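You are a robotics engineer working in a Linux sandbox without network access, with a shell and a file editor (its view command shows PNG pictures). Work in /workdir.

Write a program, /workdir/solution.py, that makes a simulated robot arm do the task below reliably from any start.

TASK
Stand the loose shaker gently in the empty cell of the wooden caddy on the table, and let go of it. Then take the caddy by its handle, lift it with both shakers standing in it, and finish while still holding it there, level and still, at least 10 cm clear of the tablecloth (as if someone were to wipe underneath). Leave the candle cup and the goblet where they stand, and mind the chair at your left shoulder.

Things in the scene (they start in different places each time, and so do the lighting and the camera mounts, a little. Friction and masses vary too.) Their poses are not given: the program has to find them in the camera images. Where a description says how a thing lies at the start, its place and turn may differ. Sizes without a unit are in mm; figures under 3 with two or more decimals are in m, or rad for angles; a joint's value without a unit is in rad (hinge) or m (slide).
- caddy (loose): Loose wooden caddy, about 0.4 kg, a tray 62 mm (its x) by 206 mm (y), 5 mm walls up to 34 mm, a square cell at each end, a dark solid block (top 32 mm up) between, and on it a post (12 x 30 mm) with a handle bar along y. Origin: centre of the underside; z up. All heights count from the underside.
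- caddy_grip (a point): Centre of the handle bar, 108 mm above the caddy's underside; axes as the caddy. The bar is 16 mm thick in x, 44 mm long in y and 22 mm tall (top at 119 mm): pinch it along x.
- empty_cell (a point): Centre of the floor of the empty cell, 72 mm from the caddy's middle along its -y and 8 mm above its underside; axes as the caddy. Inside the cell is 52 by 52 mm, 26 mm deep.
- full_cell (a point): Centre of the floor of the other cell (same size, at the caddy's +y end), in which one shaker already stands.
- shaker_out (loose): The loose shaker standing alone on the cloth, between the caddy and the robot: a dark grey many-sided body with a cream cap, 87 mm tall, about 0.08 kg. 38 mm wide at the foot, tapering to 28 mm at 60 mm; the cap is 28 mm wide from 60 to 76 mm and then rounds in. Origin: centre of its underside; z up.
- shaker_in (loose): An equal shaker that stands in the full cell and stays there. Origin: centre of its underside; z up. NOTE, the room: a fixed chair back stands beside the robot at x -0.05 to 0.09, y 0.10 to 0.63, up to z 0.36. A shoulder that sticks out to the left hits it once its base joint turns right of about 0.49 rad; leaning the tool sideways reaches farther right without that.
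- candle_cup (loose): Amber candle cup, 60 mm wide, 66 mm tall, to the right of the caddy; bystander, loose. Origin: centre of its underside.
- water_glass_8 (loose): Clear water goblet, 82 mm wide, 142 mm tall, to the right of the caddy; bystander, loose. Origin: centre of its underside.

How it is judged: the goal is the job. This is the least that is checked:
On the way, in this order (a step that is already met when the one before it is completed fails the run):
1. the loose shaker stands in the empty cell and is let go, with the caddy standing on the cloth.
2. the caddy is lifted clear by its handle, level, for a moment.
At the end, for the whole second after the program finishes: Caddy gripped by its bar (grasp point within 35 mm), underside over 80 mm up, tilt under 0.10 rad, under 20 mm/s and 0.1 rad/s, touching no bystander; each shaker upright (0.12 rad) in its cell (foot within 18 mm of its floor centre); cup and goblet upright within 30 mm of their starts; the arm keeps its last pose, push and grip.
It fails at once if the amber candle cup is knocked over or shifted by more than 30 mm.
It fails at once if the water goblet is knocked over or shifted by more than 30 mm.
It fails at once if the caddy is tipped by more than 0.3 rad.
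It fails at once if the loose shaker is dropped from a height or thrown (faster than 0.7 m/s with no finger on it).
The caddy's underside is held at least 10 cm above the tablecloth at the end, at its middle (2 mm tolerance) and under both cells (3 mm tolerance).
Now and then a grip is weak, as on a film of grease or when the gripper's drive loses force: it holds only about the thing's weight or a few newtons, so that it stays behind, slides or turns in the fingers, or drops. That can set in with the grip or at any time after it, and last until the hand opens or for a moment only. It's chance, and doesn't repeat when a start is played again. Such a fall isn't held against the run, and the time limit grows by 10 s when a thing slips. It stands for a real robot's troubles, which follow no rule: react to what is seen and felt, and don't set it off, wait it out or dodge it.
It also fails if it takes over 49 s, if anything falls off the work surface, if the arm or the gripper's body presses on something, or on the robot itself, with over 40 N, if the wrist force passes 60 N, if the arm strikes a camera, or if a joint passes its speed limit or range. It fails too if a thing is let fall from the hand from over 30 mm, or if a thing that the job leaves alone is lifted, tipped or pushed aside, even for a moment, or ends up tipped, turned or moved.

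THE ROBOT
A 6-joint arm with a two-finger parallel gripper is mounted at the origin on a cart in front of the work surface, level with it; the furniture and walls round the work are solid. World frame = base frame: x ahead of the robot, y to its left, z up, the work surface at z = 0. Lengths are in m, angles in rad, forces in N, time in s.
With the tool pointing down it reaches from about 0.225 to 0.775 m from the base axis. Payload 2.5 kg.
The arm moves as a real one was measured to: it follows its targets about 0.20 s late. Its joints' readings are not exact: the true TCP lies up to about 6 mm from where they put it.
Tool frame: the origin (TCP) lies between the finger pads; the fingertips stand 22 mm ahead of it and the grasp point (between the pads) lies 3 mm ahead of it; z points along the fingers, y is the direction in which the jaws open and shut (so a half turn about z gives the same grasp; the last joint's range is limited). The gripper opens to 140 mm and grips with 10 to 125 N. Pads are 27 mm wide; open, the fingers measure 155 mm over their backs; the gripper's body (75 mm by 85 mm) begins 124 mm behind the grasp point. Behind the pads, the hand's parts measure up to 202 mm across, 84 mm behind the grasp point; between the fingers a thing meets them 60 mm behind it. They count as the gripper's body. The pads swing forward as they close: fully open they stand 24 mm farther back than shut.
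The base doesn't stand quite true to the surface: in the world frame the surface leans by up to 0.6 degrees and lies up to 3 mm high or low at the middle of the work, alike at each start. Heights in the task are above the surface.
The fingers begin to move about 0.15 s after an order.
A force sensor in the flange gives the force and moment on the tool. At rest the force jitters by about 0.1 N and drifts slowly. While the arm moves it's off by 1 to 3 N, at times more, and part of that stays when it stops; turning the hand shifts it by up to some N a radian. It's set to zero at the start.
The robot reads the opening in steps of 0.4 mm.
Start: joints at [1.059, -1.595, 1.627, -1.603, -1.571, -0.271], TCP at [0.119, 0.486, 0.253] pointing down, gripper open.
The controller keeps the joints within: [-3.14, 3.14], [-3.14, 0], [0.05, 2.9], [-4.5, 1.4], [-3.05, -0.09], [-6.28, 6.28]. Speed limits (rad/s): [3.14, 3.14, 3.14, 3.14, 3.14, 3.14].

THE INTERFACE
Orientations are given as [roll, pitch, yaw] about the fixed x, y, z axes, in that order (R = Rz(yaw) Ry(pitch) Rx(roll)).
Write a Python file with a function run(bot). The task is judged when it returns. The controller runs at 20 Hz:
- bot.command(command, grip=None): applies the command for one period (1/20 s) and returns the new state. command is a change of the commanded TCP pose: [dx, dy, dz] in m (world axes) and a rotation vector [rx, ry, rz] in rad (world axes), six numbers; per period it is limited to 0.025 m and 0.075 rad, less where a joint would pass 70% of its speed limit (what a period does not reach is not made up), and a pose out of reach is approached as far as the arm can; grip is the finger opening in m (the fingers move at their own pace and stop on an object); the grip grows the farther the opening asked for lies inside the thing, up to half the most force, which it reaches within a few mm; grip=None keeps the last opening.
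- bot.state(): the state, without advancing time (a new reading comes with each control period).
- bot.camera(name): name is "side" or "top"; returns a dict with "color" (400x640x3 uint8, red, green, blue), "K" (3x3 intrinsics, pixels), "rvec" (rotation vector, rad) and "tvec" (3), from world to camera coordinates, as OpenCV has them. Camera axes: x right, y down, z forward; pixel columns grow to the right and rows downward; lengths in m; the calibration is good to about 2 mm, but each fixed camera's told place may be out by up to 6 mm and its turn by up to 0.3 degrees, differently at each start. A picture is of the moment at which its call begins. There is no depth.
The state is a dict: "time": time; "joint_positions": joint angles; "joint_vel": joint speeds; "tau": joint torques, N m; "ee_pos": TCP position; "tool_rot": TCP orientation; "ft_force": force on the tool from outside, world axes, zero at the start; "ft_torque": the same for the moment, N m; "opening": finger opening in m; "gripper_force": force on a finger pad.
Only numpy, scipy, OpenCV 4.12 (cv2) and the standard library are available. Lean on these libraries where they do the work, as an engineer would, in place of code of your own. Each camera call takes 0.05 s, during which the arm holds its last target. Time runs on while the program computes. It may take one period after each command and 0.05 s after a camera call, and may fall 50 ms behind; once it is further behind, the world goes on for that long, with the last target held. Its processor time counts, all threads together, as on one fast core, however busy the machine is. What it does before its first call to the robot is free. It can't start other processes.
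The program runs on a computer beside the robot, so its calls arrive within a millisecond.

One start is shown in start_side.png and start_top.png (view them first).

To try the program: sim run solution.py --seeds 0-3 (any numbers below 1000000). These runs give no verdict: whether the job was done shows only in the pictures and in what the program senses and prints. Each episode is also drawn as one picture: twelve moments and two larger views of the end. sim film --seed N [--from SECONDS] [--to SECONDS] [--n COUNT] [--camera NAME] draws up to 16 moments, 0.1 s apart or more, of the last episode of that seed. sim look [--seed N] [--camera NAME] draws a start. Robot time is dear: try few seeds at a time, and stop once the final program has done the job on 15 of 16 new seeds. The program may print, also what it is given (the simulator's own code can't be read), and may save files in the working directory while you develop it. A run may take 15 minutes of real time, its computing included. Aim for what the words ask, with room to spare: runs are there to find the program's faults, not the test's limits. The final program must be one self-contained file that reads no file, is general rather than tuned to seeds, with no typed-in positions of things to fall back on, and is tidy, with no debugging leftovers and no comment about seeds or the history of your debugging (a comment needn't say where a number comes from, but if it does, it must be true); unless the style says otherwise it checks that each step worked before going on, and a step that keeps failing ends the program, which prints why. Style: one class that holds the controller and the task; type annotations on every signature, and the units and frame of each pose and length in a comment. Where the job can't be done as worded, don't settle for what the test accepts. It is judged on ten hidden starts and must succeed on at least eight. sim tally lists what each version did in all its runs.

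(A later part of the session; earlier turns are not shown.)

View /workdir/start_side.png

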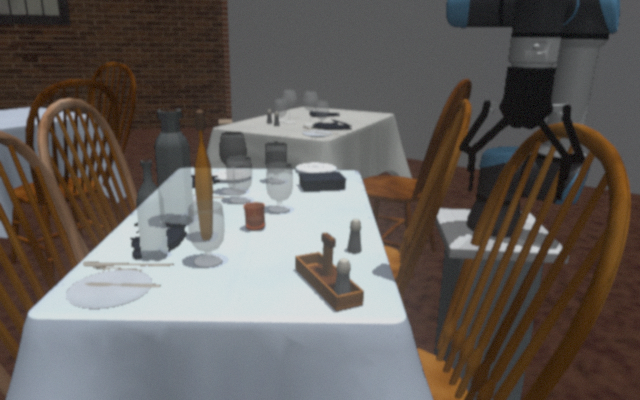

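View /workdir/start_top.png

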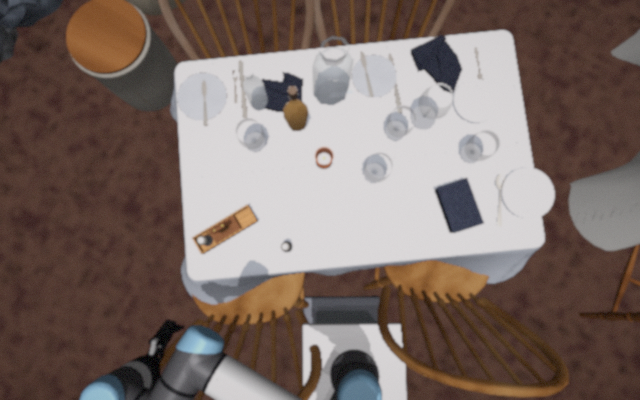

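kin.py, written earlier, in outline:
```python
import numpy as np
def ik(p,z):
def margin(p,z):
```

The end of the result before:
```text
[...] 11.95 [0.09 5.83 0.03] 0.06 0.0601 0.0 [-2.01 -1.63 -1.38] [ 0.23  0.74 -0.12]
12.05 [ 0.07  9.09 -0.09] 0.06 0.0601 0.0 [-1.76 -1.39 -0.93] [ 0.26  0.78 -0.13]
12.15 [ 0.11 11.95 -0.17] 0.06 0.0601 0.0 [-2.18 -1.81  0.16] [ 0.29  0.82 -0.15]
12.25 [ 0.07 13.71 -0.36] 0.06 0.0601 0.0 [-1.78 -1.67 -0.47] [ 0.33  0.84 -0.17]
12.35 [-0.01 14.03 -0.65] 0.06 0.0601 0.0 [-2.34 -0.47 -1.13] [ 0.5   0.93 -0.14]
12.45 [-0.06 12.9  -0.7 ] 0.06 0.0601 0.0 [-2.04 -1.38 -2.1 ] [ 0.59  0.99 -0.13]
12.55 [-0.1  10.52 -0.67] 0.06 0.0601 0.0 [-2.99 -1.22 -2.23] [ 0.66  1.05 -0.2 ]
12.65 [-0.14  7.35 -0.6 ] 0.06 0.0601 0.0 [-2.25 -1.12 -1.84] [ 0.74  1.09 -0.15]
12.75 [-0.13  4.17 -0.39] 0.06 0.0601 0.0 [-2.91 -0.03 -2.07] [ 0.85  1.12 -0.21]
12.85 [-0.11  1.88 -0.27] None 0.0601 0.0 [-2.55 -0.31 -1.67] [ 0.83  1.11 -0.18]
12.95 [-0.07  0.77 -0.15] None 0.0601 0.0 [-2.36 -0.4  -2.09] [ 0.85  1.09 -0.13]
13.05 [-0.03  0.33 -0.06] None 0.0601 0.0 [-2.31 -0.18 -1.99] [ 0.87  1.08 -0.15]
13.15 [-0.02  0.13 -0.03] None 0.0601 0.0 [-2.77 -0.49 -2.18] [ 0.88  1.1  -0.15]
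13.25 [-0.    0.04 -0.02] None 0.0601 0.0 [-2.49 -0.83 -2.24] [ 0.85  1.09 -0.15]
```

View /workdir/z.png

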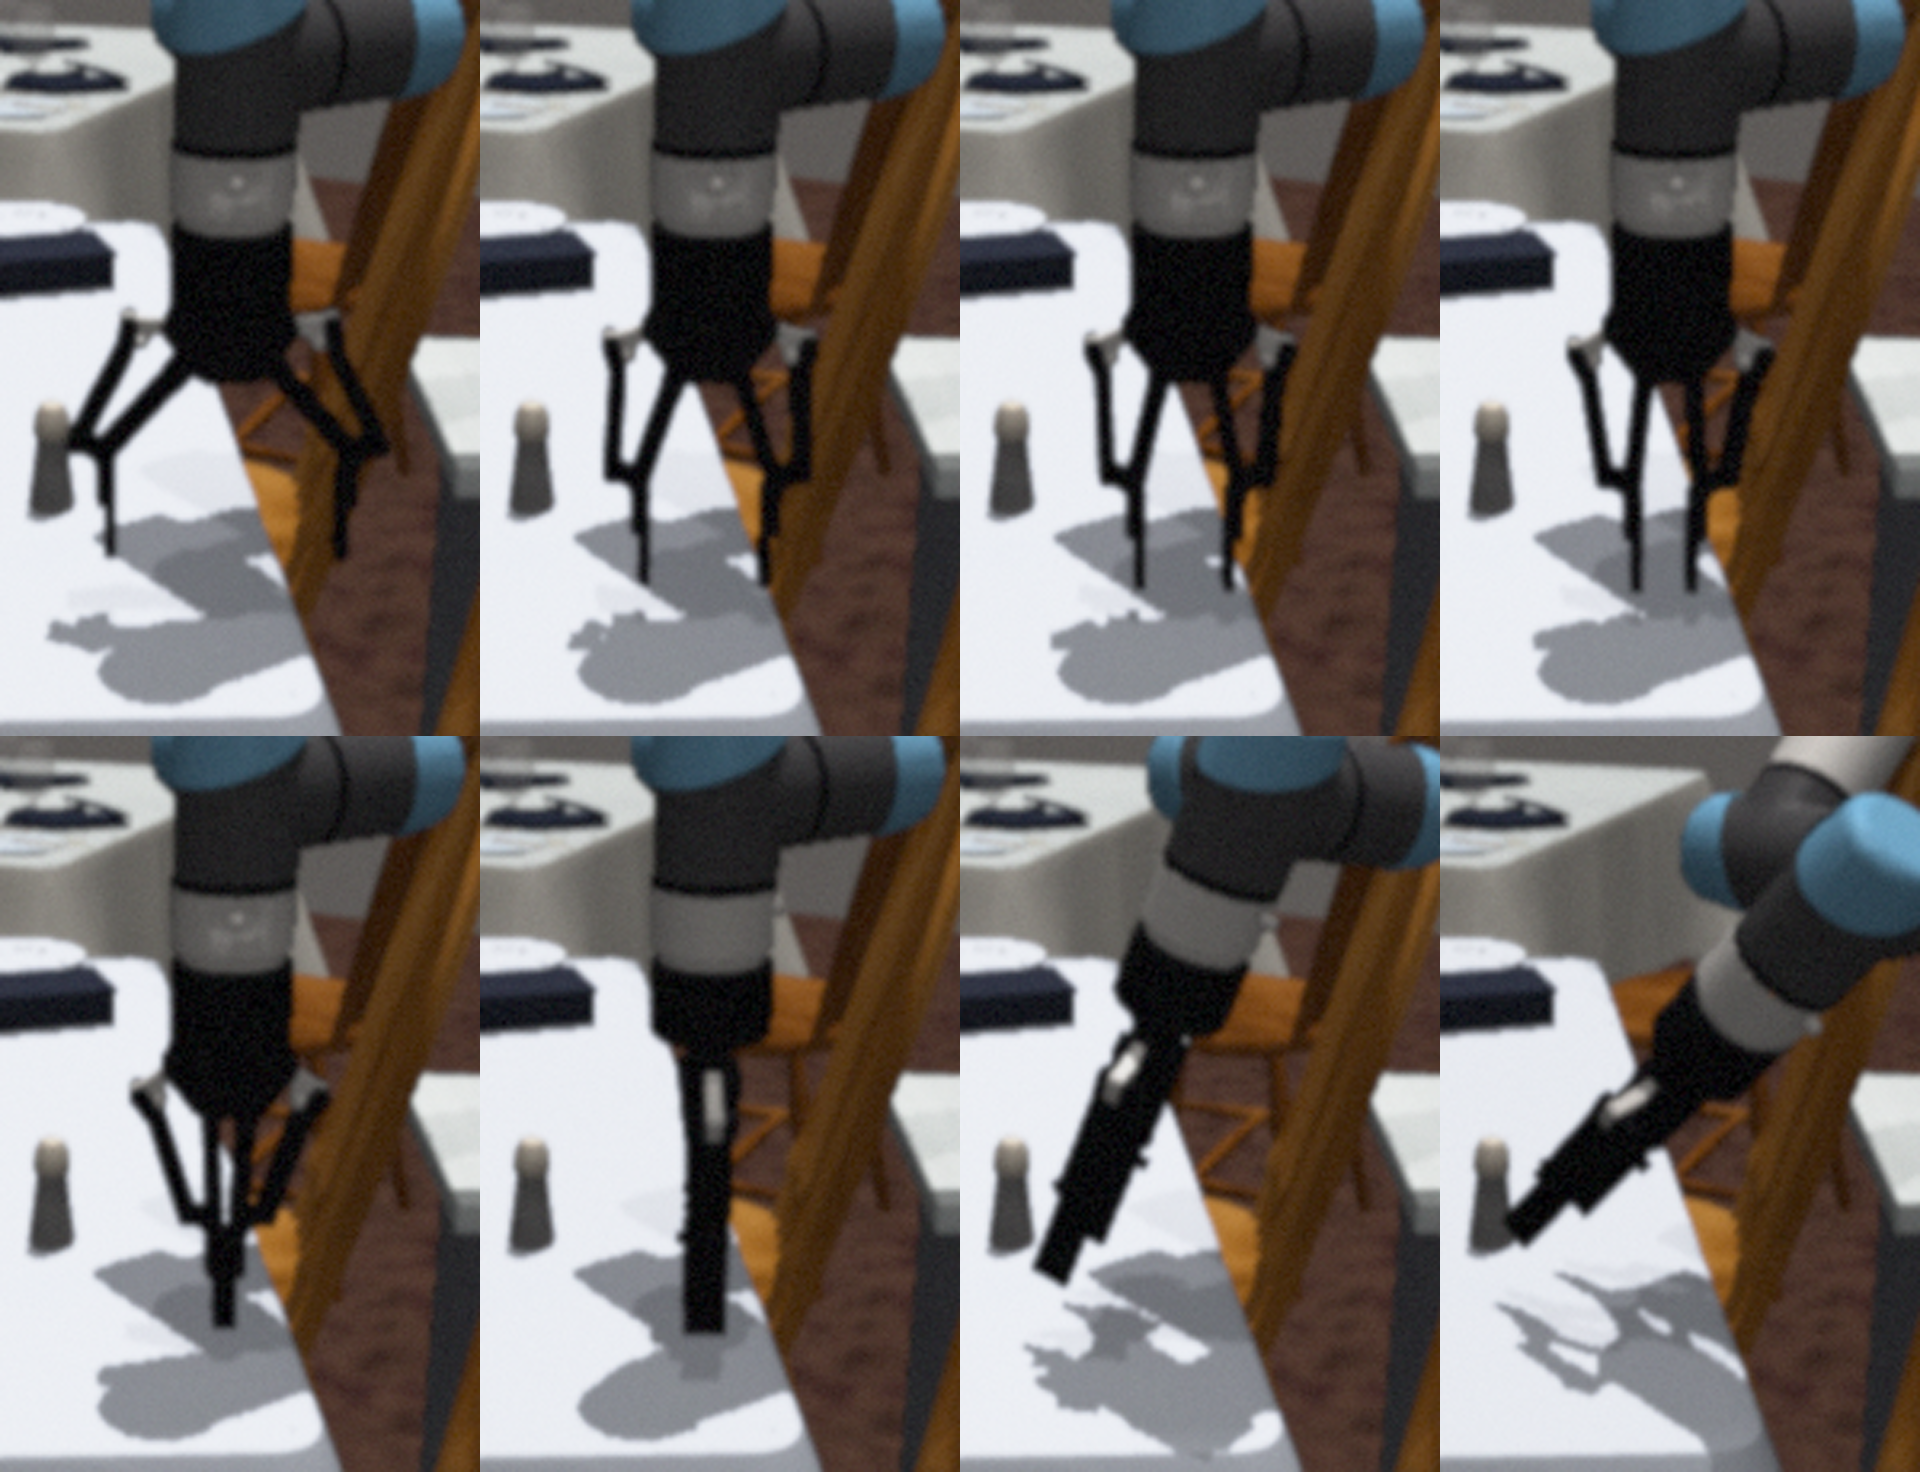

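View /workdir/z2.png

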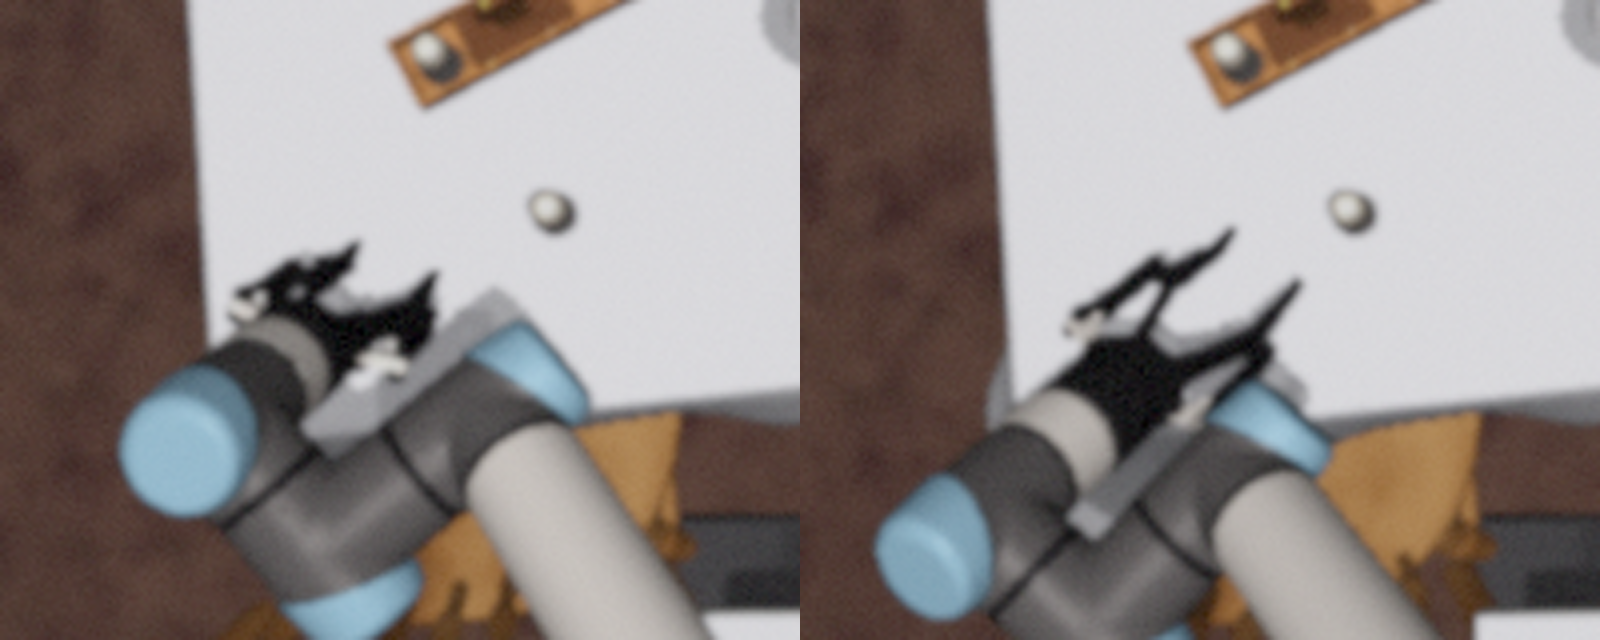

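```bash
cd /workdir; cat > vis.py <<'E'
import itertools
from typing import Any, Callable, Iterable, Optional
import cv2
import numpy as np
from scipy.optimize import minimize
from scipy.spatial.transform import Rotation
cv2.setNumThreads(1)
Array=np.ndarray
UP=np.array([0.,0.,1.])
CLOTH,WOOD,FLOOR,DARK_WOOD=(1.,0.),(.25,.30),(.42,.42),(.18,.24)
GREY,CREAM,BLACK,GLASS,AMBER=(.33,0.),(.78,.06),(.03,0.),(.75,0.),(.35,.42)
def box(centre,size):
    return np.asarray(centre)+np.array(list(itertools.product((-.5,.5),repeat=3)))*size
def lathe(*rings):
    a=np.linspace(0,2*np.pi,16,endpoint=False)
    return np.vstack([np.c_[r*np.cos(a),r*np.sin(a),np.full(16,z)] for r,z in rings])
def rot_z(a):
    c,s=np.cos(a),np.sin(a); return np.array([[c,-s,0],[s,c,0],[0,0,1.]])
def placed(parts,p,R=np.eye(3)):
    return [(v@R.T+p,c) for v,c in parts]
SHAKER=[(lathe((.019,0),(.014,.06)),GREY),(lathe((.014,.06),(.014,.076),(.011,.083),(.005,.087)),CREAM)]
CADDY=[(box((0,0,.016),(.062,.092,.032)),WOOD),(box((0,0,.065),(.012,.03,.066)),WOOD),(box((0,0,.108),(.016,.044,.022)),DARK_WOOD)]
for e in (-1,1):
    CADDY+=[(box((0,e*.072,.004),(.052,.052,.008)),FLOOR),(box((0,e*.1005,.017),(.062,.005,.034)),WOOD)]
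    CADDY+=[(box((s*.0285,e*.072,.017),(.005,.056,.034)),WOOD) for s in (-1,1)]
FULL=np.array([0,.072,.008]);EMPTY=np.array([0,-.072,.008])
LOADED=CADDY+placed(SHAKER,FULL)
GOBLET=[(lathe((.036,0),(.036,.003),(.005,.008)),(.68,0.)),(lathe((.005,.008),(.005,.04)),GLASS),(lathe((.006,.036),(.028,.048),(.039,.07),(.041,.095),(.036,.142)),(.82,0.))]
CUP=[(lathe((.027,0),(.03,.066)),AMBER),(lathe((.022,.066)),CLOTH)]
def project(view,pts):
    h=pts@view['P'][:,:3].T+view['P'][:,3]
    return h[...,:2]/h[...,2:]+view['shift']
def make_view(frames,shift):
    f=frames[0]; R=cv2.Rodrigues(np.asarray(f['rvec'],float))[0]; t=np.ravel(f['tvec'])
    view={'P':f['K']@np.c_[R,t],'eye':-R.T@t,'shift':shift}
    rgb=np.mean([x['color'] for x in frames],axis=0,dtype=np.float32)
    u,v=project(view,grid((.36,.68),(.05,.5),.02)).round().astype(int).T
    s=rgb[v,u]; s=s[s.sum(1)>=np.median(s.sum(1))]
    rgb/=np.median(s,axis=0)
    view['image']=np.dstack([(rgb[...,1]+rgb[...,2])/2,rgb[...,0]-rgb[...,2]])
    return view
def grid(xs,ys,step):
    return np.array([(x,y,0.) for x in np.arange(*xs,step) for y in np.arange(*ys,step)])
def window(view,pts,pad):
    uv=project(view,pts)
    lo=np.maximum(np.floor(uv.min(0)-pad),0); hi=np.minimum(np.ceil(uv.max(0)+pad),view['image'].shape[1::-1])
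    return lo.astype(int),hi.astype(int)
def render(view,parts,lo,hi):
    w,h=hi-lo
    canvas=np.empty((4*h,4*w,2),np.float32); canvas[...,0]=1; canvas[...,1]=0
    for v,c in sorted(parts,key=lambda p:-np.linalg.norm(p[0].mean(0)-view['eye'])):
        uv=((project(view,v)-lo+.5)*4-.5)*16
        cv2.fillConvexPoly(canvas,cv2.convexHull(uv.round().astype(np.int32)),c,shift=4)
    return cv2.GaussianBlur(cv2.resize(canvas,(w,h),interpolation=cv2.INTER_AREA),(0,0),.8)
def blur(a): return cv2.GaussianBlur(a,(9,9),1.8)
def scorer(view,lo,hi):
    seen=view['image'][lo[1]:hi[1],lo[0]:hi[0]]
    mean=blur(seen); var=blur(seen*seen)-mean*mean+.03**2
    def score(parts):
        t=render(view,parts,lo,hi); m=blur(t)
        vt=blur(t*t)-m*m+.03**2
        return float(np.sum((blur(t*seen)-m*mean)/np.sqrt(vt*var)))
    return score
def climb(f,x0,step,tol=.1):
    x0=np.asarray(x0,float); step=np.asarray(step,float); n=len(x0)
    r=minimize(lambda u:-f(x0+u*step),np.zeros(n),method='Nelder-Mead',options=dict(initial_simplex=np.vstack([np.zeros(n),np.eye(n)])-1/(n+1),xatol=tol,fatol=np.inf,maxfev=50*n))
    return x0+r.x*step,-r.fun
def fit(views,model,x0,step,others=()):
    pts=np.vstack([v for v,_ in model(np.asarray(x0))])
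    sc=[scorer(v,*window(v,pts,8)) for v in views]
    others=list(others)
    def f(x):
        parts=model(x)+others
        return sum(s(parts) for s in sc)
    x,best=climb(f,x0,step)
    return x,best-sum(s(others) for s in sc)
def search(views,parts,xs,ys,tile,z=0.):
    """returns points, score"""
    P,S=[],[]
    offs=grid((-tile/2,tile/2-1e-6),(-tile/2,tile/2-1e-6),.004)
    for c in grid((xs[0]+tile/2,xs[1]),(ys[0]+tile/2,ys[1]),tile)+z*UP:
        there=placed(parts,c); pts=np.vstack([v for v,_ in there]); mid=pts.mean(0); s=0
        for v in views:
            lo,hi=window(v,pts,3); t=render(v,there,lo,hi)
            d=project(v,mid+offs)-project(v,mid); dl=np.floor(d.min(0)).astype(int); dh=np.ceil(d.max(0)).astype(int)+1
            size=hi-lo+dh-dl
            patch=cv2.warpAffine(v['image'],np.c_[np.eye(2),-(lo+dl)],(int(size[0]),int(size[1])))
            m=cv2.matchTemplate(patch,t,cv2.TM_CCOEFF_NORMED)
            s=s+cv2.remap(m,(d-dl).astype(np.float32)[None],None,cv2.INTER_LINEAR)[0]/len(views)
        P.append(c+offs);S.append(s)
    return np.vstack(P),np.concatenate(S)
def peaks(P,S,n,r):
    S=S.copy();out=[]
    for _ in range(n):
        i=S.argmax(); out.append((P[i],S[i])); S[np.linalg.norm(P-P[i],axis=1)<r]=-1
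    return out
E
cat > tv.py <<'E'
from vis import *
import pickle,time,sys
out=[];res={}
for s in range(22):
    d=pickle.load(open(f'data/s{s}.pkl','rb')); t0=time.time()
    side,top=V=[make_view(d[c],np.zeros(2)) for c in('side','top')]
    best=(-1,)
    for yaw in np.radians(np.arange(-90,270,10)):
        p,sc=peaks(*search([top],placed(LOADED,0,rot_z(yaw)),(.34,.72),(.16,.54),.38),1,0)[0]
        if sc>best[0]: best=(sc,p,yaw)
    t1=time.time()
    model=lambda x:placed(LOADED,np.array([x[0],x[1],0]),rot_z(x[2]))
    xt,st=fit([top],model,[*best[1][:2],best[2]],[.004,.004,.06])
    xs,ss=fit([side],model,xt,[.008,.015,.04]); t2=time.time()
    h=np.array([*xt[:2],.03]); side['shift']=project(side,np.array([*xs[:2],.03]))-project(side,h)
    cad=model(xt)
    P,S=search(V,SHAKER,(.32,.64),(.06,.54),.08)
    L=(P-[*xt[:2],0])@rot_z(xt[2]); S[(abs(L[:,0])<.04)&(abs(L[:,1])<.112)]=-1
    pk=peaks(P,S,2,.03); t3=time.time()
    sm=lambda x:placed(SHAKER,np.array([x[0],x[1],0]))
    a,sa=fit(V,sm,pk[0][0][:2],[.003,.003],cad); t4=time.time()
    at,_=fit([top],sm,a,[.003,.003],cad); as_,_=fit([side],sm,a,[.003,.003],cad)
    g=peaks(*search(V,GOBLET,(.36,.72),(-.12,.26),.12),2,.05); c=peaks(*search(V,CUP,(.36,.72),(-.12,.26),.12),2,.05)
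    print(s,'caddy %.2f'%best[0],xt.round(3),'side-top',((xs-xt)*1000).round(0),'%.0f %.0f'%(st,ss),'| sh',a.round(3),'%.2f %.2f %.0f'%(pk[0][1],pk[1][1],sa),((at-a)*1e3).round(1),((as_-a)*1e3).round(1),'| g',g[0][0][:2].round(2),'%.2f %.2f'%(g[0][1],g[1][1]),'c %.2f %.2f'%(c[0][1],c[1][1]),'t',np.diff([t0,t1,t2,t3,t4]).round(2))
    res[s]=(xt,a,g[0][0],c[0][0])
    row=[]
    for v,n in zip(V,('side','top')):
        im=cv2.resize(d[n][0]['color'][...,::-1],None,fx=2,fy=2,interpolation=cv2.INTER_CUBIC)
        for p,_ in cad+sm(a)+placed(GOBLET,g[0][0])+placed(CUP,c[0][0]):
            cv2.polylines(im,[cv2.convexHull(((project(v,p)*2+.5)*16).astype(np.int32))],True,(0,255,0),1,cv2.LINE_AA,4)
        row.append(im[300:640,460:800] if n=='side' else im[240:580,340:800])
    out.append(np.hstack(row))
pickle.dump(res,open('data/res.pkl','wb'))
cv2.imwrite('z.png',np.vstack([np.hstack([out[a],out[b]]) for a,b in((0,9),(10,11),(14,17),(20,21))]))
E
python3 tv.py
```

View /workdir/z.png

```text
0 caddy 0.91 [0.53  0.409 0.127] side-top [-8. 15.  3.] 2647 3540 | sh [0.454 0.35 ] 0.89 0.43 1148 [-0.1 -0.1] [ 0.  -0.2] | g [0.62 0.08] 0.41 0.26 c 0.72 0.46 t [0.56 0.1  0.07 0.04]
1 caddy 0.93 [0.513 0.394 0.78 ] side-top [  3. -10. -13.] 2817 3864 | sh [0.454 0.243] 0.86 0.38 992 [ 0.1 -1. ] [-0.3  7.1] | g [0.56 0.19] 0.52 0.38 c 0.78 0.40 t [0.46 0.1  0.07 0.04]
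2 caddy 0.94 [0.598 0.29  0.214] side-top [-1. 15.  6.] 2481 3159 | sh [0.489 0.194] 0.77 0.51 894 [ 1.4 -0.5] [-0.5  4.3] | g [ 0.46 -0.05] 0.62 0.45 c 0.77 0.36 t [0.54 0.1  0.06 0.04]
3 caddy 0.94 [0.506 0.375 0.911] side-top [ 1. -4.  3.] 2710 3959 | sh [0.405 0.294] 0.89 0.38 1070 [ 0.5 -0.6] [-0.  -0.1] | g [0.65 0.03] 0.64 0.33 c 0.78 0.39 t [0.44 0.09 0.07 0.05]
4 caddy 0.87 [ 0.504  0.418 -0.091] side-top [ 6.  5. 18.] 2694 3116 | sh [0.413 0.278] 0.90 0.40 1033 [-0.4 -0.5] [-0.   1.4] | g [0.62 0.13] 0.43 0.40 c 0.79 0.35 t [0.46 0.1  0.06 0.03]
5 caddy 0.92 [0.631 0.284 0.481] side-top [ 0.  1. -4.] 2639 2563 | sh [0.471 0.256] 0.90 0.38 978 [ 0.9 -0.8] [-0.6  4.5] | g [0.61 0.04] 0.51 0.37 c 0.36 0.34 t [0.44 0.07 0.06 0.04]
6 caddy 0.94 [0.457 0.334 0.469] side-top [-1.  4. -9.] 2643 3415 | sh [0.419 0.138] 0.87 0.42 889 [ 2.  -1.2] [-1.   6.1] | g [0.46 0.02] 0.52 0.38 c 0.82 0.43 t [0.39 0.07 0.06 0.04]
7 caddy 0.85 [0.485 0.416 0.059] side-top [ 0. -0. 14.] 2581 3354 | sh [0.42  0.267] 0.86 0.34 956 [0.8 0.2] [ 0.1 -0.1] | g [0.45 0.07] 0.60 0.37 c 0.80 0.45 t [0.41 0.08 0.06 0.04]
8 caddy 0.94 [0.446 0.385 1.003] side-top [ -1. -13.   4.] 2808 4042 | sh [0.412 0.256] 0.77 0.40 866 [ 0.7 -0.4] [-0.5  0.5] | g [ 0.61 -0.08] 0.40 0.37 c 0.81 0.40 t [0.4  0.1  0.06 0.03]
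9 caddy 0.96 [0.448 0.442 1.235] side-top [-3. 15. 40.] 2702 3877 | sh [0.486 0.317] 0.72 0.45 642 [2.2 1. ] [-0.9 -0. ] | g [0.48 0.01] 0.62 0.38 c 0.76 0.31 t [0.41 0.12 0.06 0.05]
10 caddy 0.90 [ 0.48   0.255 -0.107] side-top [-0. 13. 11.] 2586 2446 | sh [0.357 0.269] 0.85 0.46 976 [ 0.5 -0.7] [0.5 4.2] | g [0.62 0.21] 0.59 0.39 c 0.77 0.44 t [0.42 0.09 0.06 0.04]
11 caddy 0.91 [ 0.469  0.404 -0.156] side-top [19. -6. 18.] 2464 3045 | sh [0.508 0.212] 0.53 0.39 532 [2.8 1.3] [-1.2 -0.2] | g [0.63 0.23] 0.45 0.42 c 0.70 0.28 t [0.42 0.13 0.07 0.03]
12 caddy 0.95 [0.565 0.389 0.211] side-top [ 1. -5.  2.] 2579 3125 | sh [0.54  0.237] 0.83 0.42 912 [ 0.7 -1.2] [-1.2  4.7] | g [ 0.58 -0.09] 0.42 0.41 c 0.73 0.40 t [0.41 0.08 0.06 0.04]
13 caddy 0.97 [0.574 0.381 0.528] side-top [-6. -6.  2.] 2615 3133 | sh [0.545 0.209] 0.91 0.41 962 [-0.  -0.6] [-1.   6.1] | g [0.48 0.04] 0.62 0.22 c 0.34 0.25 t [0.41 0.09 0.06 0.04]
14 caddy 0.96 [0.493 0.424 1.041] side-top [ 6. -3. -1.] 2727 4227 | sh [0.501 0.248] 0.82 0.48 546 [ 1.4 -0. ] [-1.8  1. ] | g [0.49 0.07] 0.47 0.33 c 0.78 0.41 t [0.41 0.09 0.06 0.05]
15 caddy 0.94 [0.528 0.376 0.512] side-top [ -3.   3. -15.] 2726 3345 | sh [0.467 0.29 ] 0.90 0.40 997 [ 1.6 -0. ] [-0.5  3.2] | g [0.57 0.06] 0.49 0.21 c 0.23 0.23 t [0.47 0.08 0.06 0.05]
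16 caddy 0.95 [0.52  0.367 0.157] side-top [ 7. -3.  6.] 2653 3417 | sh [0.42  0.318] 0.90 0.36 1062 [ 0.8 -0.7] [-0.4  2.7] | g [0.54 0.16] 0.52 0.33 c 0.82 0.42 t [0.39 0.08 0.06 0.03]
17 caddy 0.95 [0.471 0.366 0.574] side-top [  3. -12.  -5.] 2756 3748 | sh [0.483 0.202] 0.83 0.43 534 [ 0.7 -0.6] [-0.2  3.4] | g [0.56 0.02] 0.54 0.42 c 0.78 0.33 t [0.56 0.11 0.06 0.04]
18 caddy 0.94 [0.534 0.378 0.329] side-top [-1.  2.  0.] 2608 3297 | sh [0.429 0.251] 0.87 0.34 1017 [ 1.  -1.1] [-0.7  1.9] | g [0.48 0.05] 0.45 0.40 c 0.76 0.43 t [0.42 0.07 0.06 0.04]
19 caddy 0.94 [0.538 0.423 0.5  ] side-top [  3.  -4. -17.] 2594 3339 | sh [0.433 0.332] 0.92 0.36 1097 [-0.5 -1.1] [-0.   2.2] | g [0.54 0.16] 0.31 0.23 c 0.77 0.37 t [0.41 0.07 0.06 0.03]
20 caddy 0.87 [0.52  0.287 0.565] side-top [  7.   0. -28.] 2431 3103 | sh [0.436 0.253] 0.58 0.38 860 [ 0.1 -0.8] [-0.1  7.1] | g [ 0.46 -0.02] 0.52 0.45 c 0.71 0.38 t [0.45 0.09 0.06 0.05]
21 caddy 0.90 [ 0.544  0.349 -0.093] side-top [-11.   0.  18.] 2534 2659 | sh [0.412 0.223] 0.84 0.61 871 [-0.4 -0.8] [-0.1 15.4] | g [0.48 0.14] 0.49 0.28 c 0.32 0.23 t [0.45 0.08 0.06 0.04]
```

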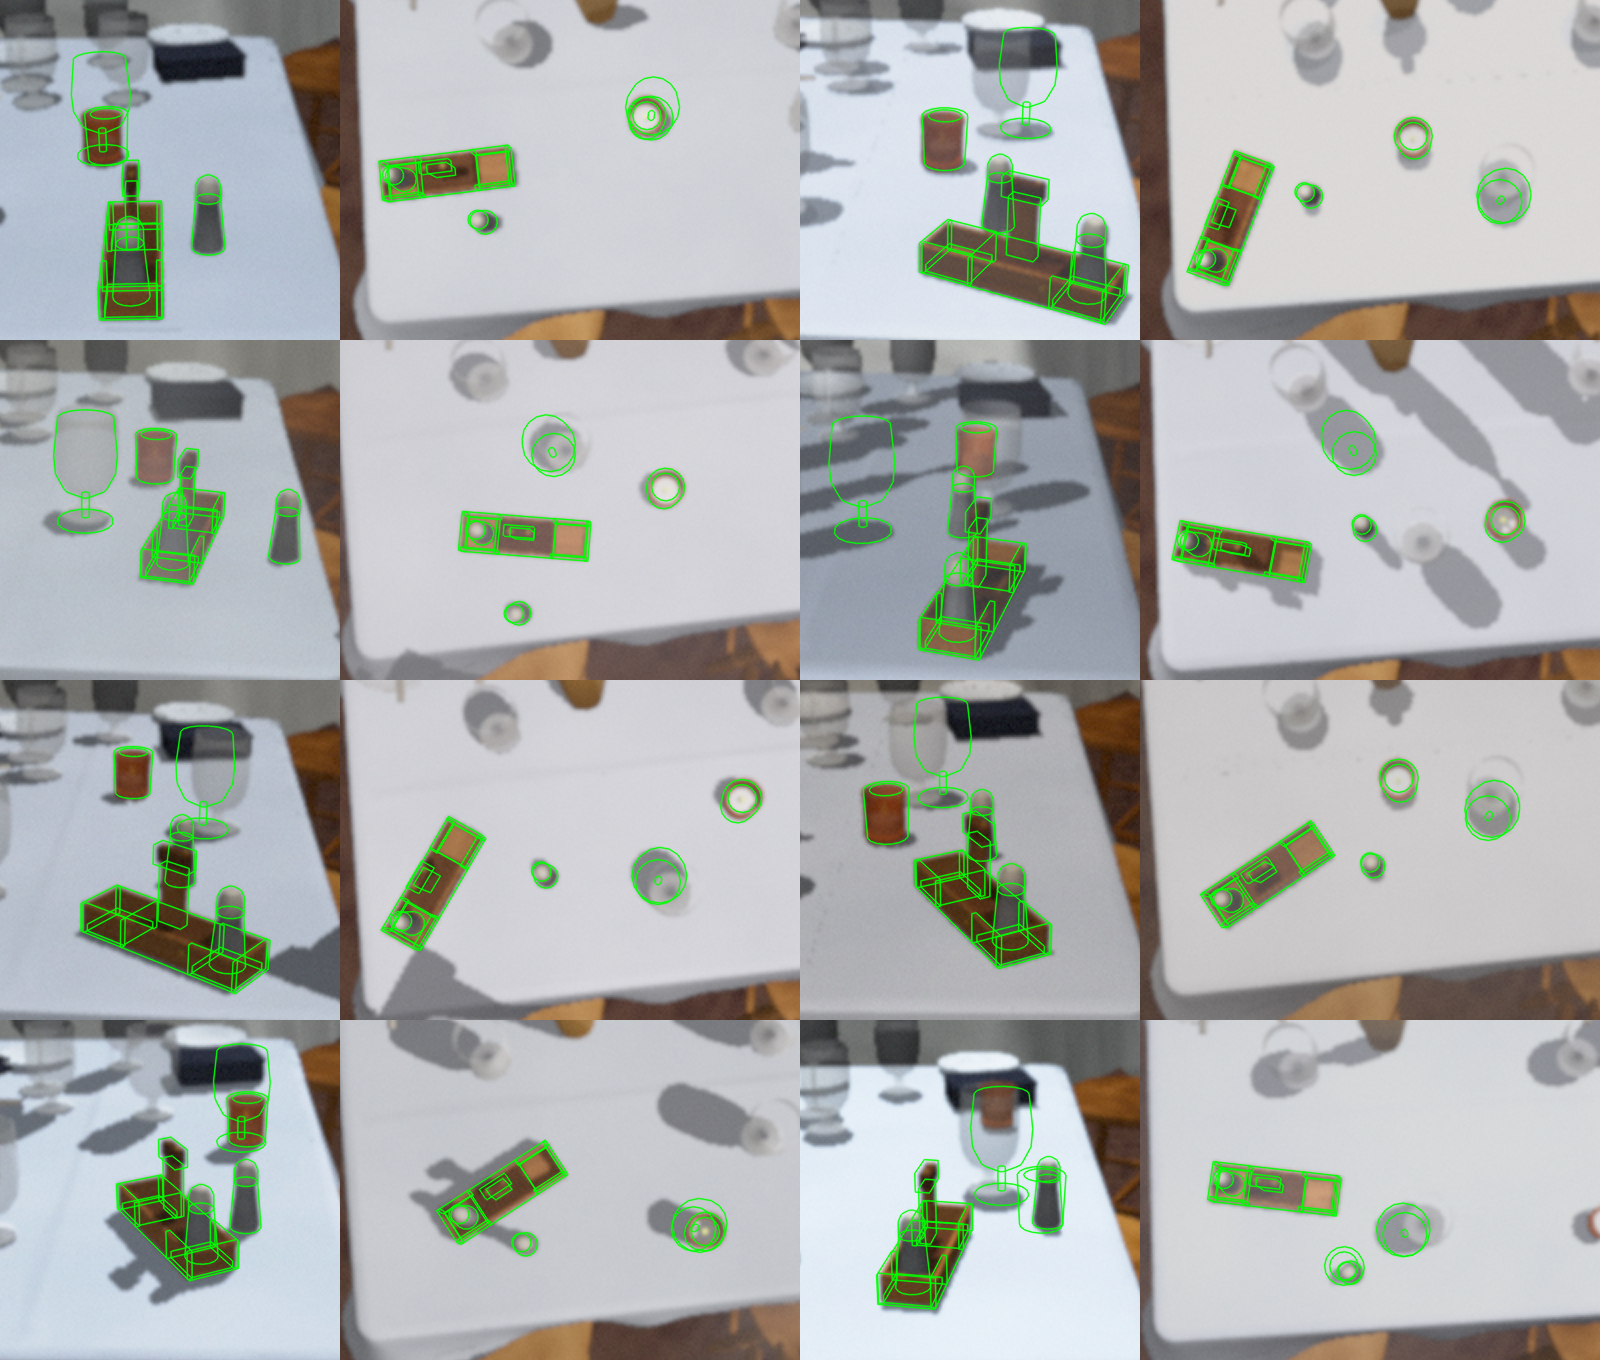

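```bash
cd /workdir; cat > tg.py <<'E'
from vis import *
import pickle
rows=[[],[]]
for s,p in ((10,(.615,.19)),(11,(.485,.12)),(14,(.47,.05)),(16,(.56,.15)),(21,(.49,.105)),(1,(.56,.17)),(7,(.45,.065)),(18,(.475,.05))):
    d=pickle.load(open(f'data/s{s}.pkl','rb'))
    for r,c in zip(rows,('side','top')):
        v=make_view(d[c],np.zeros(2)); u=project(v,np.array([*p,.06])).round().astype(int)
        im=v['image'][u[1]-36:u[1]+36,u[0]-24:u[0]+24,0]
        r.append(cv2.resize(np.clip((im-.4)/.7*255,0,255).astype(np.uint8),None,fx=5,fy=5,interpolation=cv2.INTER_CUBIC))
cv2.imwrite('z.png',np.vstack([np.hstack(r) for r in rows]))
E
python3 tg.py
```

View /workdir/z.png

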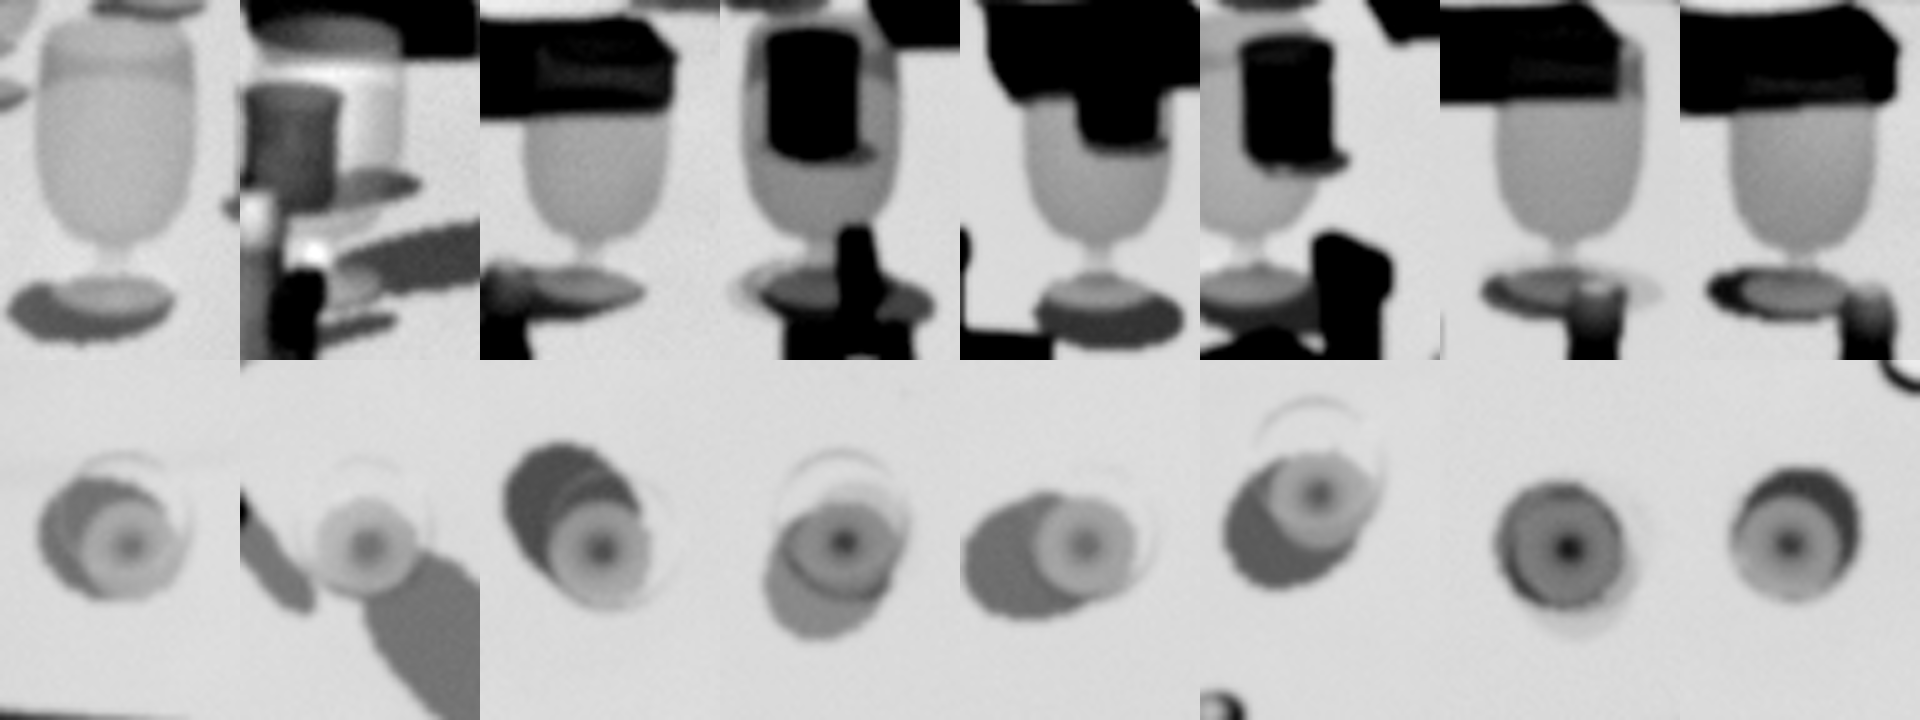

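```bash
cd /workdir; mkdir -p looks; time (for s in $(seq 100 179); do f=$(sim look --seed $s --camera top | sed 's/picture: //'); mv $f looks/$s.png; done); cat > dist.py <<'E'
from vis import *
import pickle,glob
import kin
ref=pickle.load(open('data/s12.pkl','rb'))['top'][0]
g=lambda im:cv2.GaussianBlur(np.minimum(im[...,2].astype(np.float32)/np.percentile(im[60:260,200:500,2],70),.6),(0,0),2)
def corners(im):
    m=(im[...,2]>.75*np.percentile(im[60:260,200:500,2],70)).astype(np.uint8)
    return m
out=[];R=[]
mask=np.zeros((400,640),np.uint8);mask[20:290,150:570]=1;mask[130:255,200:430]=0
for f in sorted(glob.glob('looks/*.png')):
    im=cv2.imread(f)[...,::-1].copy()
    a,b=g(ref['color']),g(im); H=np.eye(3,dtype=np.float32)
    A=np.eye(2,3,dtype=np.float32)
    _,A=cv2.findTransformECC(cv2.GaussianBlur(a,(0,0),8),cv2.GaussianBlur(b,(0,0),8),A,cv2.MOTION_EUCLIDEAN,(3,60,1e-4),mask,5)
    H[:2]=A
    c,H=cv2.findTransformECC(a,b,H,cv2.MOTION_HOMOGRAPHY,(3,60,1e-5),mask,5)
    w=cv2.warpPerspective(im,H,(640,400),flags=cv2.INTER_CUBIC|cv2.WARP_INVERSE_MAP)
    top=make_view([dict(ref,color=w)],np.zeros(2))
    best=(-1,)
    for yaw in np.radians(np.arange(-30,91,10)):
        p,sc=peaks(*search([top],placed(LOADED,0,rot_z(yaw)),(.34,.72),(.16,.54),.38),1,0)[0]
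        if sc>best[0]: best=(sc,p,yaw)
    xt,_=fit([top],lambda x:placed(LOADED,np.array([x[0],x[1],0]),rot_z(x[2])),[*best[1][:2],best[2]],[.004,.004,.06])
    P,S=search([top],SHAKER,(.32,.64),(.06,.54),.08)
    L=(P-[*xt[:2],0])@rot_z(xt[2]); S[(abs(L[:,0])<.04)&(abs(L[:,1])<.112)]=-1
    sh=P[S.argmax()]
    P,S=grid((.36,.7),(-.15,.3),.003),0
    t=-cv2.getGaussianKernel(13,2.6)@cv2.getGaussianKernel(13,2.6).T
    m=cv2.matchTemplate(cv2.copyMakeBorder(top['image'][...,0],6,6,6,6,1),t.astype(np.float32),cv2.TM_CCOEFF_NORMED)
    u,v=project(top,P).round().astype(int).T; S=m[v,u]; S[np.linalg.norm(P-sh,axis=1)<.05]=-1
    L=(P-[*xt[:2],0])@rot_z(xt[2]); S[(abs(L[:,0])<.06)&(abs(L[:,1])<.13)]=-1
    gp=peaks(P,S,2,.04)
    R.append([*xt,*sh[:2],*gp[0][0][:2],gp[0][1],gp[1][1],c])
R=np.array(R);np.save('data/dist.npy',R)
np.set_printoptions(precision=3,suppress=True,linewidth=200)
print(R[np.argsort(R[:,0])])
E
python3 dist.py
```

```text

real	9m44.829s
user	0m6.004s
sys	0m2.803s
Traceback (most recent call last):
  File "/workdir/dist.py", line 15, in <module>
    _,A=cv2.findTransformECC(cv2.GaussianBlur(a,(0,0),8),cv2.GaussianBlur(b,(0,0),8),A,cv2.MOTION_EUCLIDEAN,(3,60,1e-4),mask,5)
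        ~~~~~~~~~~~~~~~~~~~~^^^^^^^^^^^^^^^^^^^^^^^^^^^^^^^^^^^^^^^^^^^^^^^^^^^^^^^^^^^^^^^^^^^^^^^^^^^^^^^^^^^^^^^^^^^^^^^^^^^
cv2.error: OpenCV(4.12.0) /io/opencv/modules/video/src/ecc.cpp:393: error: (-210:Unsupported format or combination of formats) Images must have 8uC1 or 32fC1 type in function 'findTransformECC'
```

```bash
cd /workdir; sed -i 's/a,b=g(ref\[.color.\]),g(im);/a,b=g(ref["color"]).astype(np.float32),g(im).astype(np.float32);/' dist.py; python3 dist.py
```

```text
[[ 0.398  0.335  0.062  0.5    0.272  0.51   0.174  0.693  0.572  0.986]
 [ 0.417  0.389  0.361  0.544  0.328  0.555 -0.123  0.893  0.608  0.963]
 [ 0.423  0.348  0.22   0.52   0.344  0.546  0.294  0.653  0.631  0.995]
 [ 0.428  0.417  1.009  0.404  0.224  0.582  0.027  0.983  0.502  0.994]
 [ 0.429  0.35   0.464  0.472  0.188  0.573  0.147  0.964  0.564  0.999]
 [ 0.429  0.407  0.799  0.512  0.264  0.522  0.018  0.966  0.605  0.971]
 [ 0.43   0.414  0.825  0.36   0.244  0.564  0.     0.967  0.566  0.997]
 [ 0.43   0.414  0.975  0.432  0.292  0.468  0.081  0.955  0.612  0.973]
 [ 0.439  0.405  1.096  0.408  0.312  0.564  0.015  0.952  0.616  0.993]
 [ 0.439  0.403  1.076  0.412  0.272  0.525  0.021  0.977  0.683  0.98 ]
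 [ 0.441  0.423  1.053  0.46   0.224  0.66  -0.126  0.903  0.561  0.997]
 [ 0.442  0.431  0.97   0.496  0.496  0.588 -0.117  0.795  0.669  0.982]
 [ 0.446  0.414  0.948  0.392  0.276  0.594  0.132  0.94   0.664  0.995]
 [ 0.446  0.417  1.052  0.5    0.244  0.675  0.168  0.795  0.609  0.997]
 [ 0.447  0.345  0.761  0.376  0.204  0.543 -0.087  0.925  0.651  0.998]
 [ 0.457  0.291  0.251  0.416  0.108  0.648 -0.072  0.891  0.586  0.996]
 [ 0.459  0.263  1.208  0.488  0.148  0.495  0.03   0.956  0.688  0.995]
 [ 0.46   0.283  0.947  0.388  0.188  0.564  0.081  0.967  0.497  0.998]
 [ 0.461  0.405  0.853  0.388  0.272  0.603  0.072  0.916  0.755  0.998]
 [ 0.462  0.421  1.038  0.416  0.348  0.612  0.21   0.965  0.608  0.978]
 [ 0.463  0.364  1.244  0.54   0.208  0.639 -0.045  0.816  0.697  0.99 ]
 [ 0.463  0.407  0.437  0.436  0.188  0.546  0.108  0.978  0.62   0.996]
 [ 0.467  0.367  0.264  0.392  0.312  0.591  0.099  0.95   0.612  0.997]
 [ 0.467  0.428  0.908  0.452  0.32   0.546  0.108  0.985  0.551  0.995]
 [ 0.471  0.402  0.275  0.448  0.208  0.549  0.117  0.956  0.718  0.994]
 [ 0.472  0.43   1.229  0.52   0.328  0.66   0.159  0.939  0.67   0.999]
 [ 0.473  0.42   0.576  0.432  0.328  0.675  0.063  0.905  0.571  0.976]
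 [ 0.475  0.373  0.63   0.352  0.284  0.36   0.114  0.688  0.631  0.997]
 [ 0.478  0.421  0.498  0.484  0.152  0.618 -0.096  0.608  0.532  0.988]
 [ 0.481  0.447  1.186  0.452  0.264  0.678  0.261  0.633  0.592  0.986]
 [ 0.482  0.409  0.529  0.44   0.26   0.459  0.045  0.962  0.644  0.984]
 [ 0.482  0.385  1.363  0.376  0.224  0.687  0.135  0.739  0.571  0.999]
 [ 0.483  0.425  0.793  0.456  0.288  0.504  0.006  0.979  0.613  0.997]
 [ 0.484  0.418  1.026  0.404  0.188  0.483  0.093  0.983  0.628  0.989]
 [ 0.485  0.401  0.689  0.416  0.348  0.555 -0.132  0.92   0.648  0.994]
 [ 0.485  0.414  0.765  0.484  0.288  0.456  0.114  0.993  0.641  0.99 ]
 [ 0.488  0.437  0.987  0.48   0.32   0.477  0.03   0.979  0.783  0.989]
 [ 0.489  0.371  0.462  0.38   0.3    0.465 -0.018  0.988  0.65   0.997]
 [ 0.491  0.391  1.211  0.408  0.256  0.684  0.129  0.649  0.622  0.994]
 [ 0.495  0.42   0.499  0.5    0.212  0.429  0.057  0.925  0.66   0.981]
 [ 0.495  0.408  0.889  0.372  0.316  0.633  0.219  0.586  0.552  0.99 ]
 [ 0.497  0.368  0.432  0.444  0.16   0.456  0.051  0.957  0.635  0.989]
 [ 0.499  0.408  1.43   0.468  0.168  0.579  0.108  0.979  0.575  0.993]
 [ 0.502  0.423  0.806  0.368  0.392  0.447 -0.021  0.957  0.618  0.998]
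 [ 0.502  0.415  0.584  0.408  0.196  0.558  0.12   0.982  0.617  0.999]
 [ 0.502  0.419  0.845  0.408  0.348  0.57  -0.117  0.692  0.549  0.969]
 [ 0.504  0.408  0.273  0.412  0.236  0.621  0.099  0.936  0.65   0.996]
 [ 0.51   0.43   0.946  0.348  0.32   0.594  0.096  0.962  0.647  0.998]
 [ 0.51   0.419 -0.042  0.372  0.392  0.675  0.171  0.757  0.66   0.994]
 [ 0.516  0.39   1.168  0.456  0.328  0.675  0.249  0.685  0.638  0.998]
 [ 0.516  0.392  0.519  0.448  0.332  0.612  0.156  0.921  0.66   0.984]
 [ 0.518  0.434  0.934  0.492  0.32   0.639 -0.135  0.925  0.577  0.972]
 [ 0.52   0.41  -0.042  0.388  0.34   0.48   0.156  0.585  0.516  0.995]
 [ 0.521  0.416  0.003  0.42   0.144  0.534  0.09   0.85   0.64   0.98 ]
 [ 0.527  0.423  0.594  0.44   0.404  0.63   0.222  0.585  0.561  0.997]
 [ 0.527  0.419  0.471  0.504  0.288  0.612  0.135  0.605  0.572  0.998]
 [ 0.528  0.373  1.016  0.384  0.248  0.585  0.177  0.964  0.62   0.99 ]
 [ 0.529  0.288  0.751  0.42   0.22   0.585  0.018  0.971  0.585  0.999]
 [ 0.529  0.4    1.102  0.396  0.34   0.507  0.009  0.936  0.65   0.991]
 [ 0.533  0.323  0.323  0.448  0.24   0.444  0.003  0.99   0.572  0.982]
 [ 0.534  0.288  0.121  0.4    0.224  0.474  0.012  0.956  0.767  0.964]
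 [ 0.543  0.341  0.28   0.436  0.356  0.489  0.024  0.988  0.661  0.994]
 [ 0.543  0.38   0.566  0.42   0.284  0.672 -0.138  0.682  0.662  0.997]
 [ 0.543  0.377  0.581  0.46   0.2    0.672  0.027  0.746  0.561  0.998]
 [ 0.547  0.428  0.633  0.484  0.26   0.591  0.171  0.967  0.585  0.979]
 [ 0.547  0.411  0.652  0.388  0.332  0.591  0.066  0.927  0.595  0.991]
 [ 0.548  0.388  0.354  0.468  0.312  0.453  0.108  0.984  0.672  0.997]
 [ 0.548  0.384  0.193  0.488  0.288  0.522  0.012  0.967  0.523  0.976]
 [ 0.55   0.417  0.637  0.484  0.284  0.684  0.168  0.631  0.63   0.997]
 [ 0.554  0.294  0.159  0.456  0.22   0.432  0.093  0.9    0.692  0.996]
 [ 0.555  0.382  0.445  0.476  0.324  0.531  0.126  0.74   0.634  0.957]
 [ 0.559  0.351 -0.16   0.372  0.264  0.639 -0.039  0.955  0.618  0.991]
 [ 0.56   0.284  1.225  0.384  0.232  0.423  0.15   0.822  0.628  0.99 ]
 [ 0.567  0.361  0.903  0.392  0.296  0.471  0.012  0.932  0.746  0.998]
 [ 0.573  0.24   0.66   0.496  0.184  0.525 -0.15   0.741  0.606  0.977]
 [ 0.578  0.298  0.458  0.424  0.116  0.645 -0.069  0.598  0.542  0.998]
 [ 0.599  0.296  0.333  0.384  0.332  0.594  0.072  0.962  0.61   0.99 ]
 [ 0.6    0.316  0.529  0.464  0.208  0.579 -0.15   0.881  0.735  0.929]
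 [ 0.613  0.36   0.471  0.392  0.3    0.627 -0.057  0.821  0.601  0.982]
 [ 0.617  0.286  0.292  0.38   0.24   0.615  0.033  0.608  0.561  0.992]]
```

```bash
cd /workdir; cat > fam.py <<'E'
from kin import *
import warnings;warnings.simplefilter('ignore')
from vis import rot_z
r=np.radians
def xmax(y,yaw,Z,tip):
    Rz=rot_z(yaw); Z=Z@Rz.T; T=tip@Rz.T
    for x in np.arange(.62,.3,-.002):
        m,_=margin(np.array([x,y,0])+T-.022*Z,Z)
        if np.nanmax(np.r_[m,-1])>.006: return x
def X(ds,depth,c=.012):
    th,d=[a.ravel() for a in np.meshgrid(r(np.arange(0,61,3)),r(ds))]
    Z=tz(th,np.pi/2+d); return Z,np.array([0,c,.108])+depth*Z
def Y(bs,depth):
    b,g=[a.ravel() for a in np.meshgrid(r(bs),r(np.arange(0,56,3)))]
    Z=np.c_[np.sin(g),-np.sin(b)*np.cos(g),-np.cos(b)*np.cos(g)]; return Z,np.array([0,0,.108])+(depth+.002)*Z
for y in (.28,.35,.42):
  print('y',y)
  for yaw in (-10,0,10,20,30,40,50,60,70,80):
    print(yaw,*['%s %.3f'%(n,xmax(y,r(yaw),*f)) for n,f in (('final',X([0],.02,0)),('X0',X([0],.002)),('X15',X([0,8,15,-15],.004)),('X25',X([0,12,25,-15],.004)),('X35',X([0,12,25,35,-15],.004)),('Y0',Y([0],.007)),('Yb',Y([15,20,26,32,38],.006)))])
E
python3 fam.py
```

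```text
y 0.28
-10 final 0.390 X0 0.396 X15 0.426 X25 0.448 X35 0.478 Y0 0.530 Yb 0.550
0 final 0.410 X0 0.418 X15 0.452 X25 0.480 X35 0.510 Y0 0.490 Yb 0.550
10 final 0.434 X0 0.442 X15 0.482 X25 0.512 X35 0.538 Y0 0.444 Yb 0.550
20 final 0.458 X0 0.470 X15 0.514 X25 0.540 X35 0.556 Y0 0.352 Yb 0.550
30 final 0.488 X0 0.502 X15 0.542 X25 0.558 X35 0.562 Y0 0.316 Yb 0.550
40 final 0.512 X0 0.534 X15 0.558 X25 0.564 X35 0.564 Y0 0.316 Yb 0.548
50 final 0.528 X0 0.556 X15 0.566 X25 0.564 X35 0.564 Y0 0.316 Yb 0.546
60 final 0.536 X0 0.566 X15 0.566 X25 0.564 X35 0.564 Y0 0.316 Yb 0.544
70 final 0.532 X0 0.568 X15 0.566 X25 0.566 X35 0.566 Y0 0.316 Yb 0.538
80 final 0.516 X0 0.552 X15 0.566 X25 0.566 X35 0.566 Y0 0.316 Yb 0.514
y 0.35
-10 final 0.406 X0 0.410 X15 0.424 X25 0.438 X35 0.460 Y0 0.554 Yb 0.554
0 final 0.416 X0 0.420 X15 0.440 X25 0.462 X35 0.490 Y0 0.544 Yb 0.558
10 final 0.428 X0 0.436 X15 0.464 X25 0.492 X35 0.522 Y0 0.510 Yb 0.558
20 final 0.448 X0 0.456 X15 0.494 X25 0.524 X35 0.548 Y0 0.464 Yb 0.558
30 final 0.472 X0 0.482 X15 0.526 X25 0.550 X35 0.564 Y0 0.428 Yb 0.558
40 final 0.498 X0 0.514 X15 0.552 X25 0.566 X35 0.570 Y0 0.400 Yb 0.558
50 final 0.522 X0 0.544 X15 0.568 X25 0.572 X35 0.572 Y0 0.386 Yb 0.558
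60 final 0.538 X0 0.566 X15 0.574 X25 0.574 X35 0.574 Y0 0.384 Yb 0.556
70 final 0.544 X0 0.576 X15 0.574 X25 0.574 X35 0.574 Y0 0.384 Yb 0.556
80 final 0.542 X0 0.576 X15 0.572 X25 0.572 X35 0.572 Y0 0.384 Yb 0.554
y 0.42
-10 final 0.416 X0 0.418 X15 0.418 X25 0.424 X35 0.436 Y0 0.554 Yb 0.540
0 final 0.416 X0 0.420 X15 0.426 X25 0.438 X35 0.458 Y0 0.554 Yb 0.552
10 final 0.420 X0 0.424 X15 0.440 X25 0.460 X35 0.492 Y0 0.542 Yb 0.556
20 final 0.428 X0 0.436 X15 0.464 X25 0.494 X35 0.524 Y0 0.524 Yb 0.556
30 final 0.446 X0 0.454 X15 0.496 X25 0.526 X35 0.548 Y0 0.484 Yb 0.556
40 final 0.472 X0 0.484 X15 0.528 X25 0.550 X35 0.564 Y0 0.452 Yb 0.556
50 final 0.500 X0 0.518 X15 0.552 X25 0.566 X35 0.570 Y0 0.434 Yb 0.556
60 final 0.522 X0 0.546 X15 0.566 X25 0.570 X35 0.570 Y0 0.426 Yb 0.556
70 final 0.536 X0 0.564 X15 0.572 X25 0.572 X35 0.572 Y0 0.422 Yb 0.556
80 final 0.542 X0 0.574 X15 0.572 X25 0.572 X35 0.572 Y0 0.418 Yb 0.554
```

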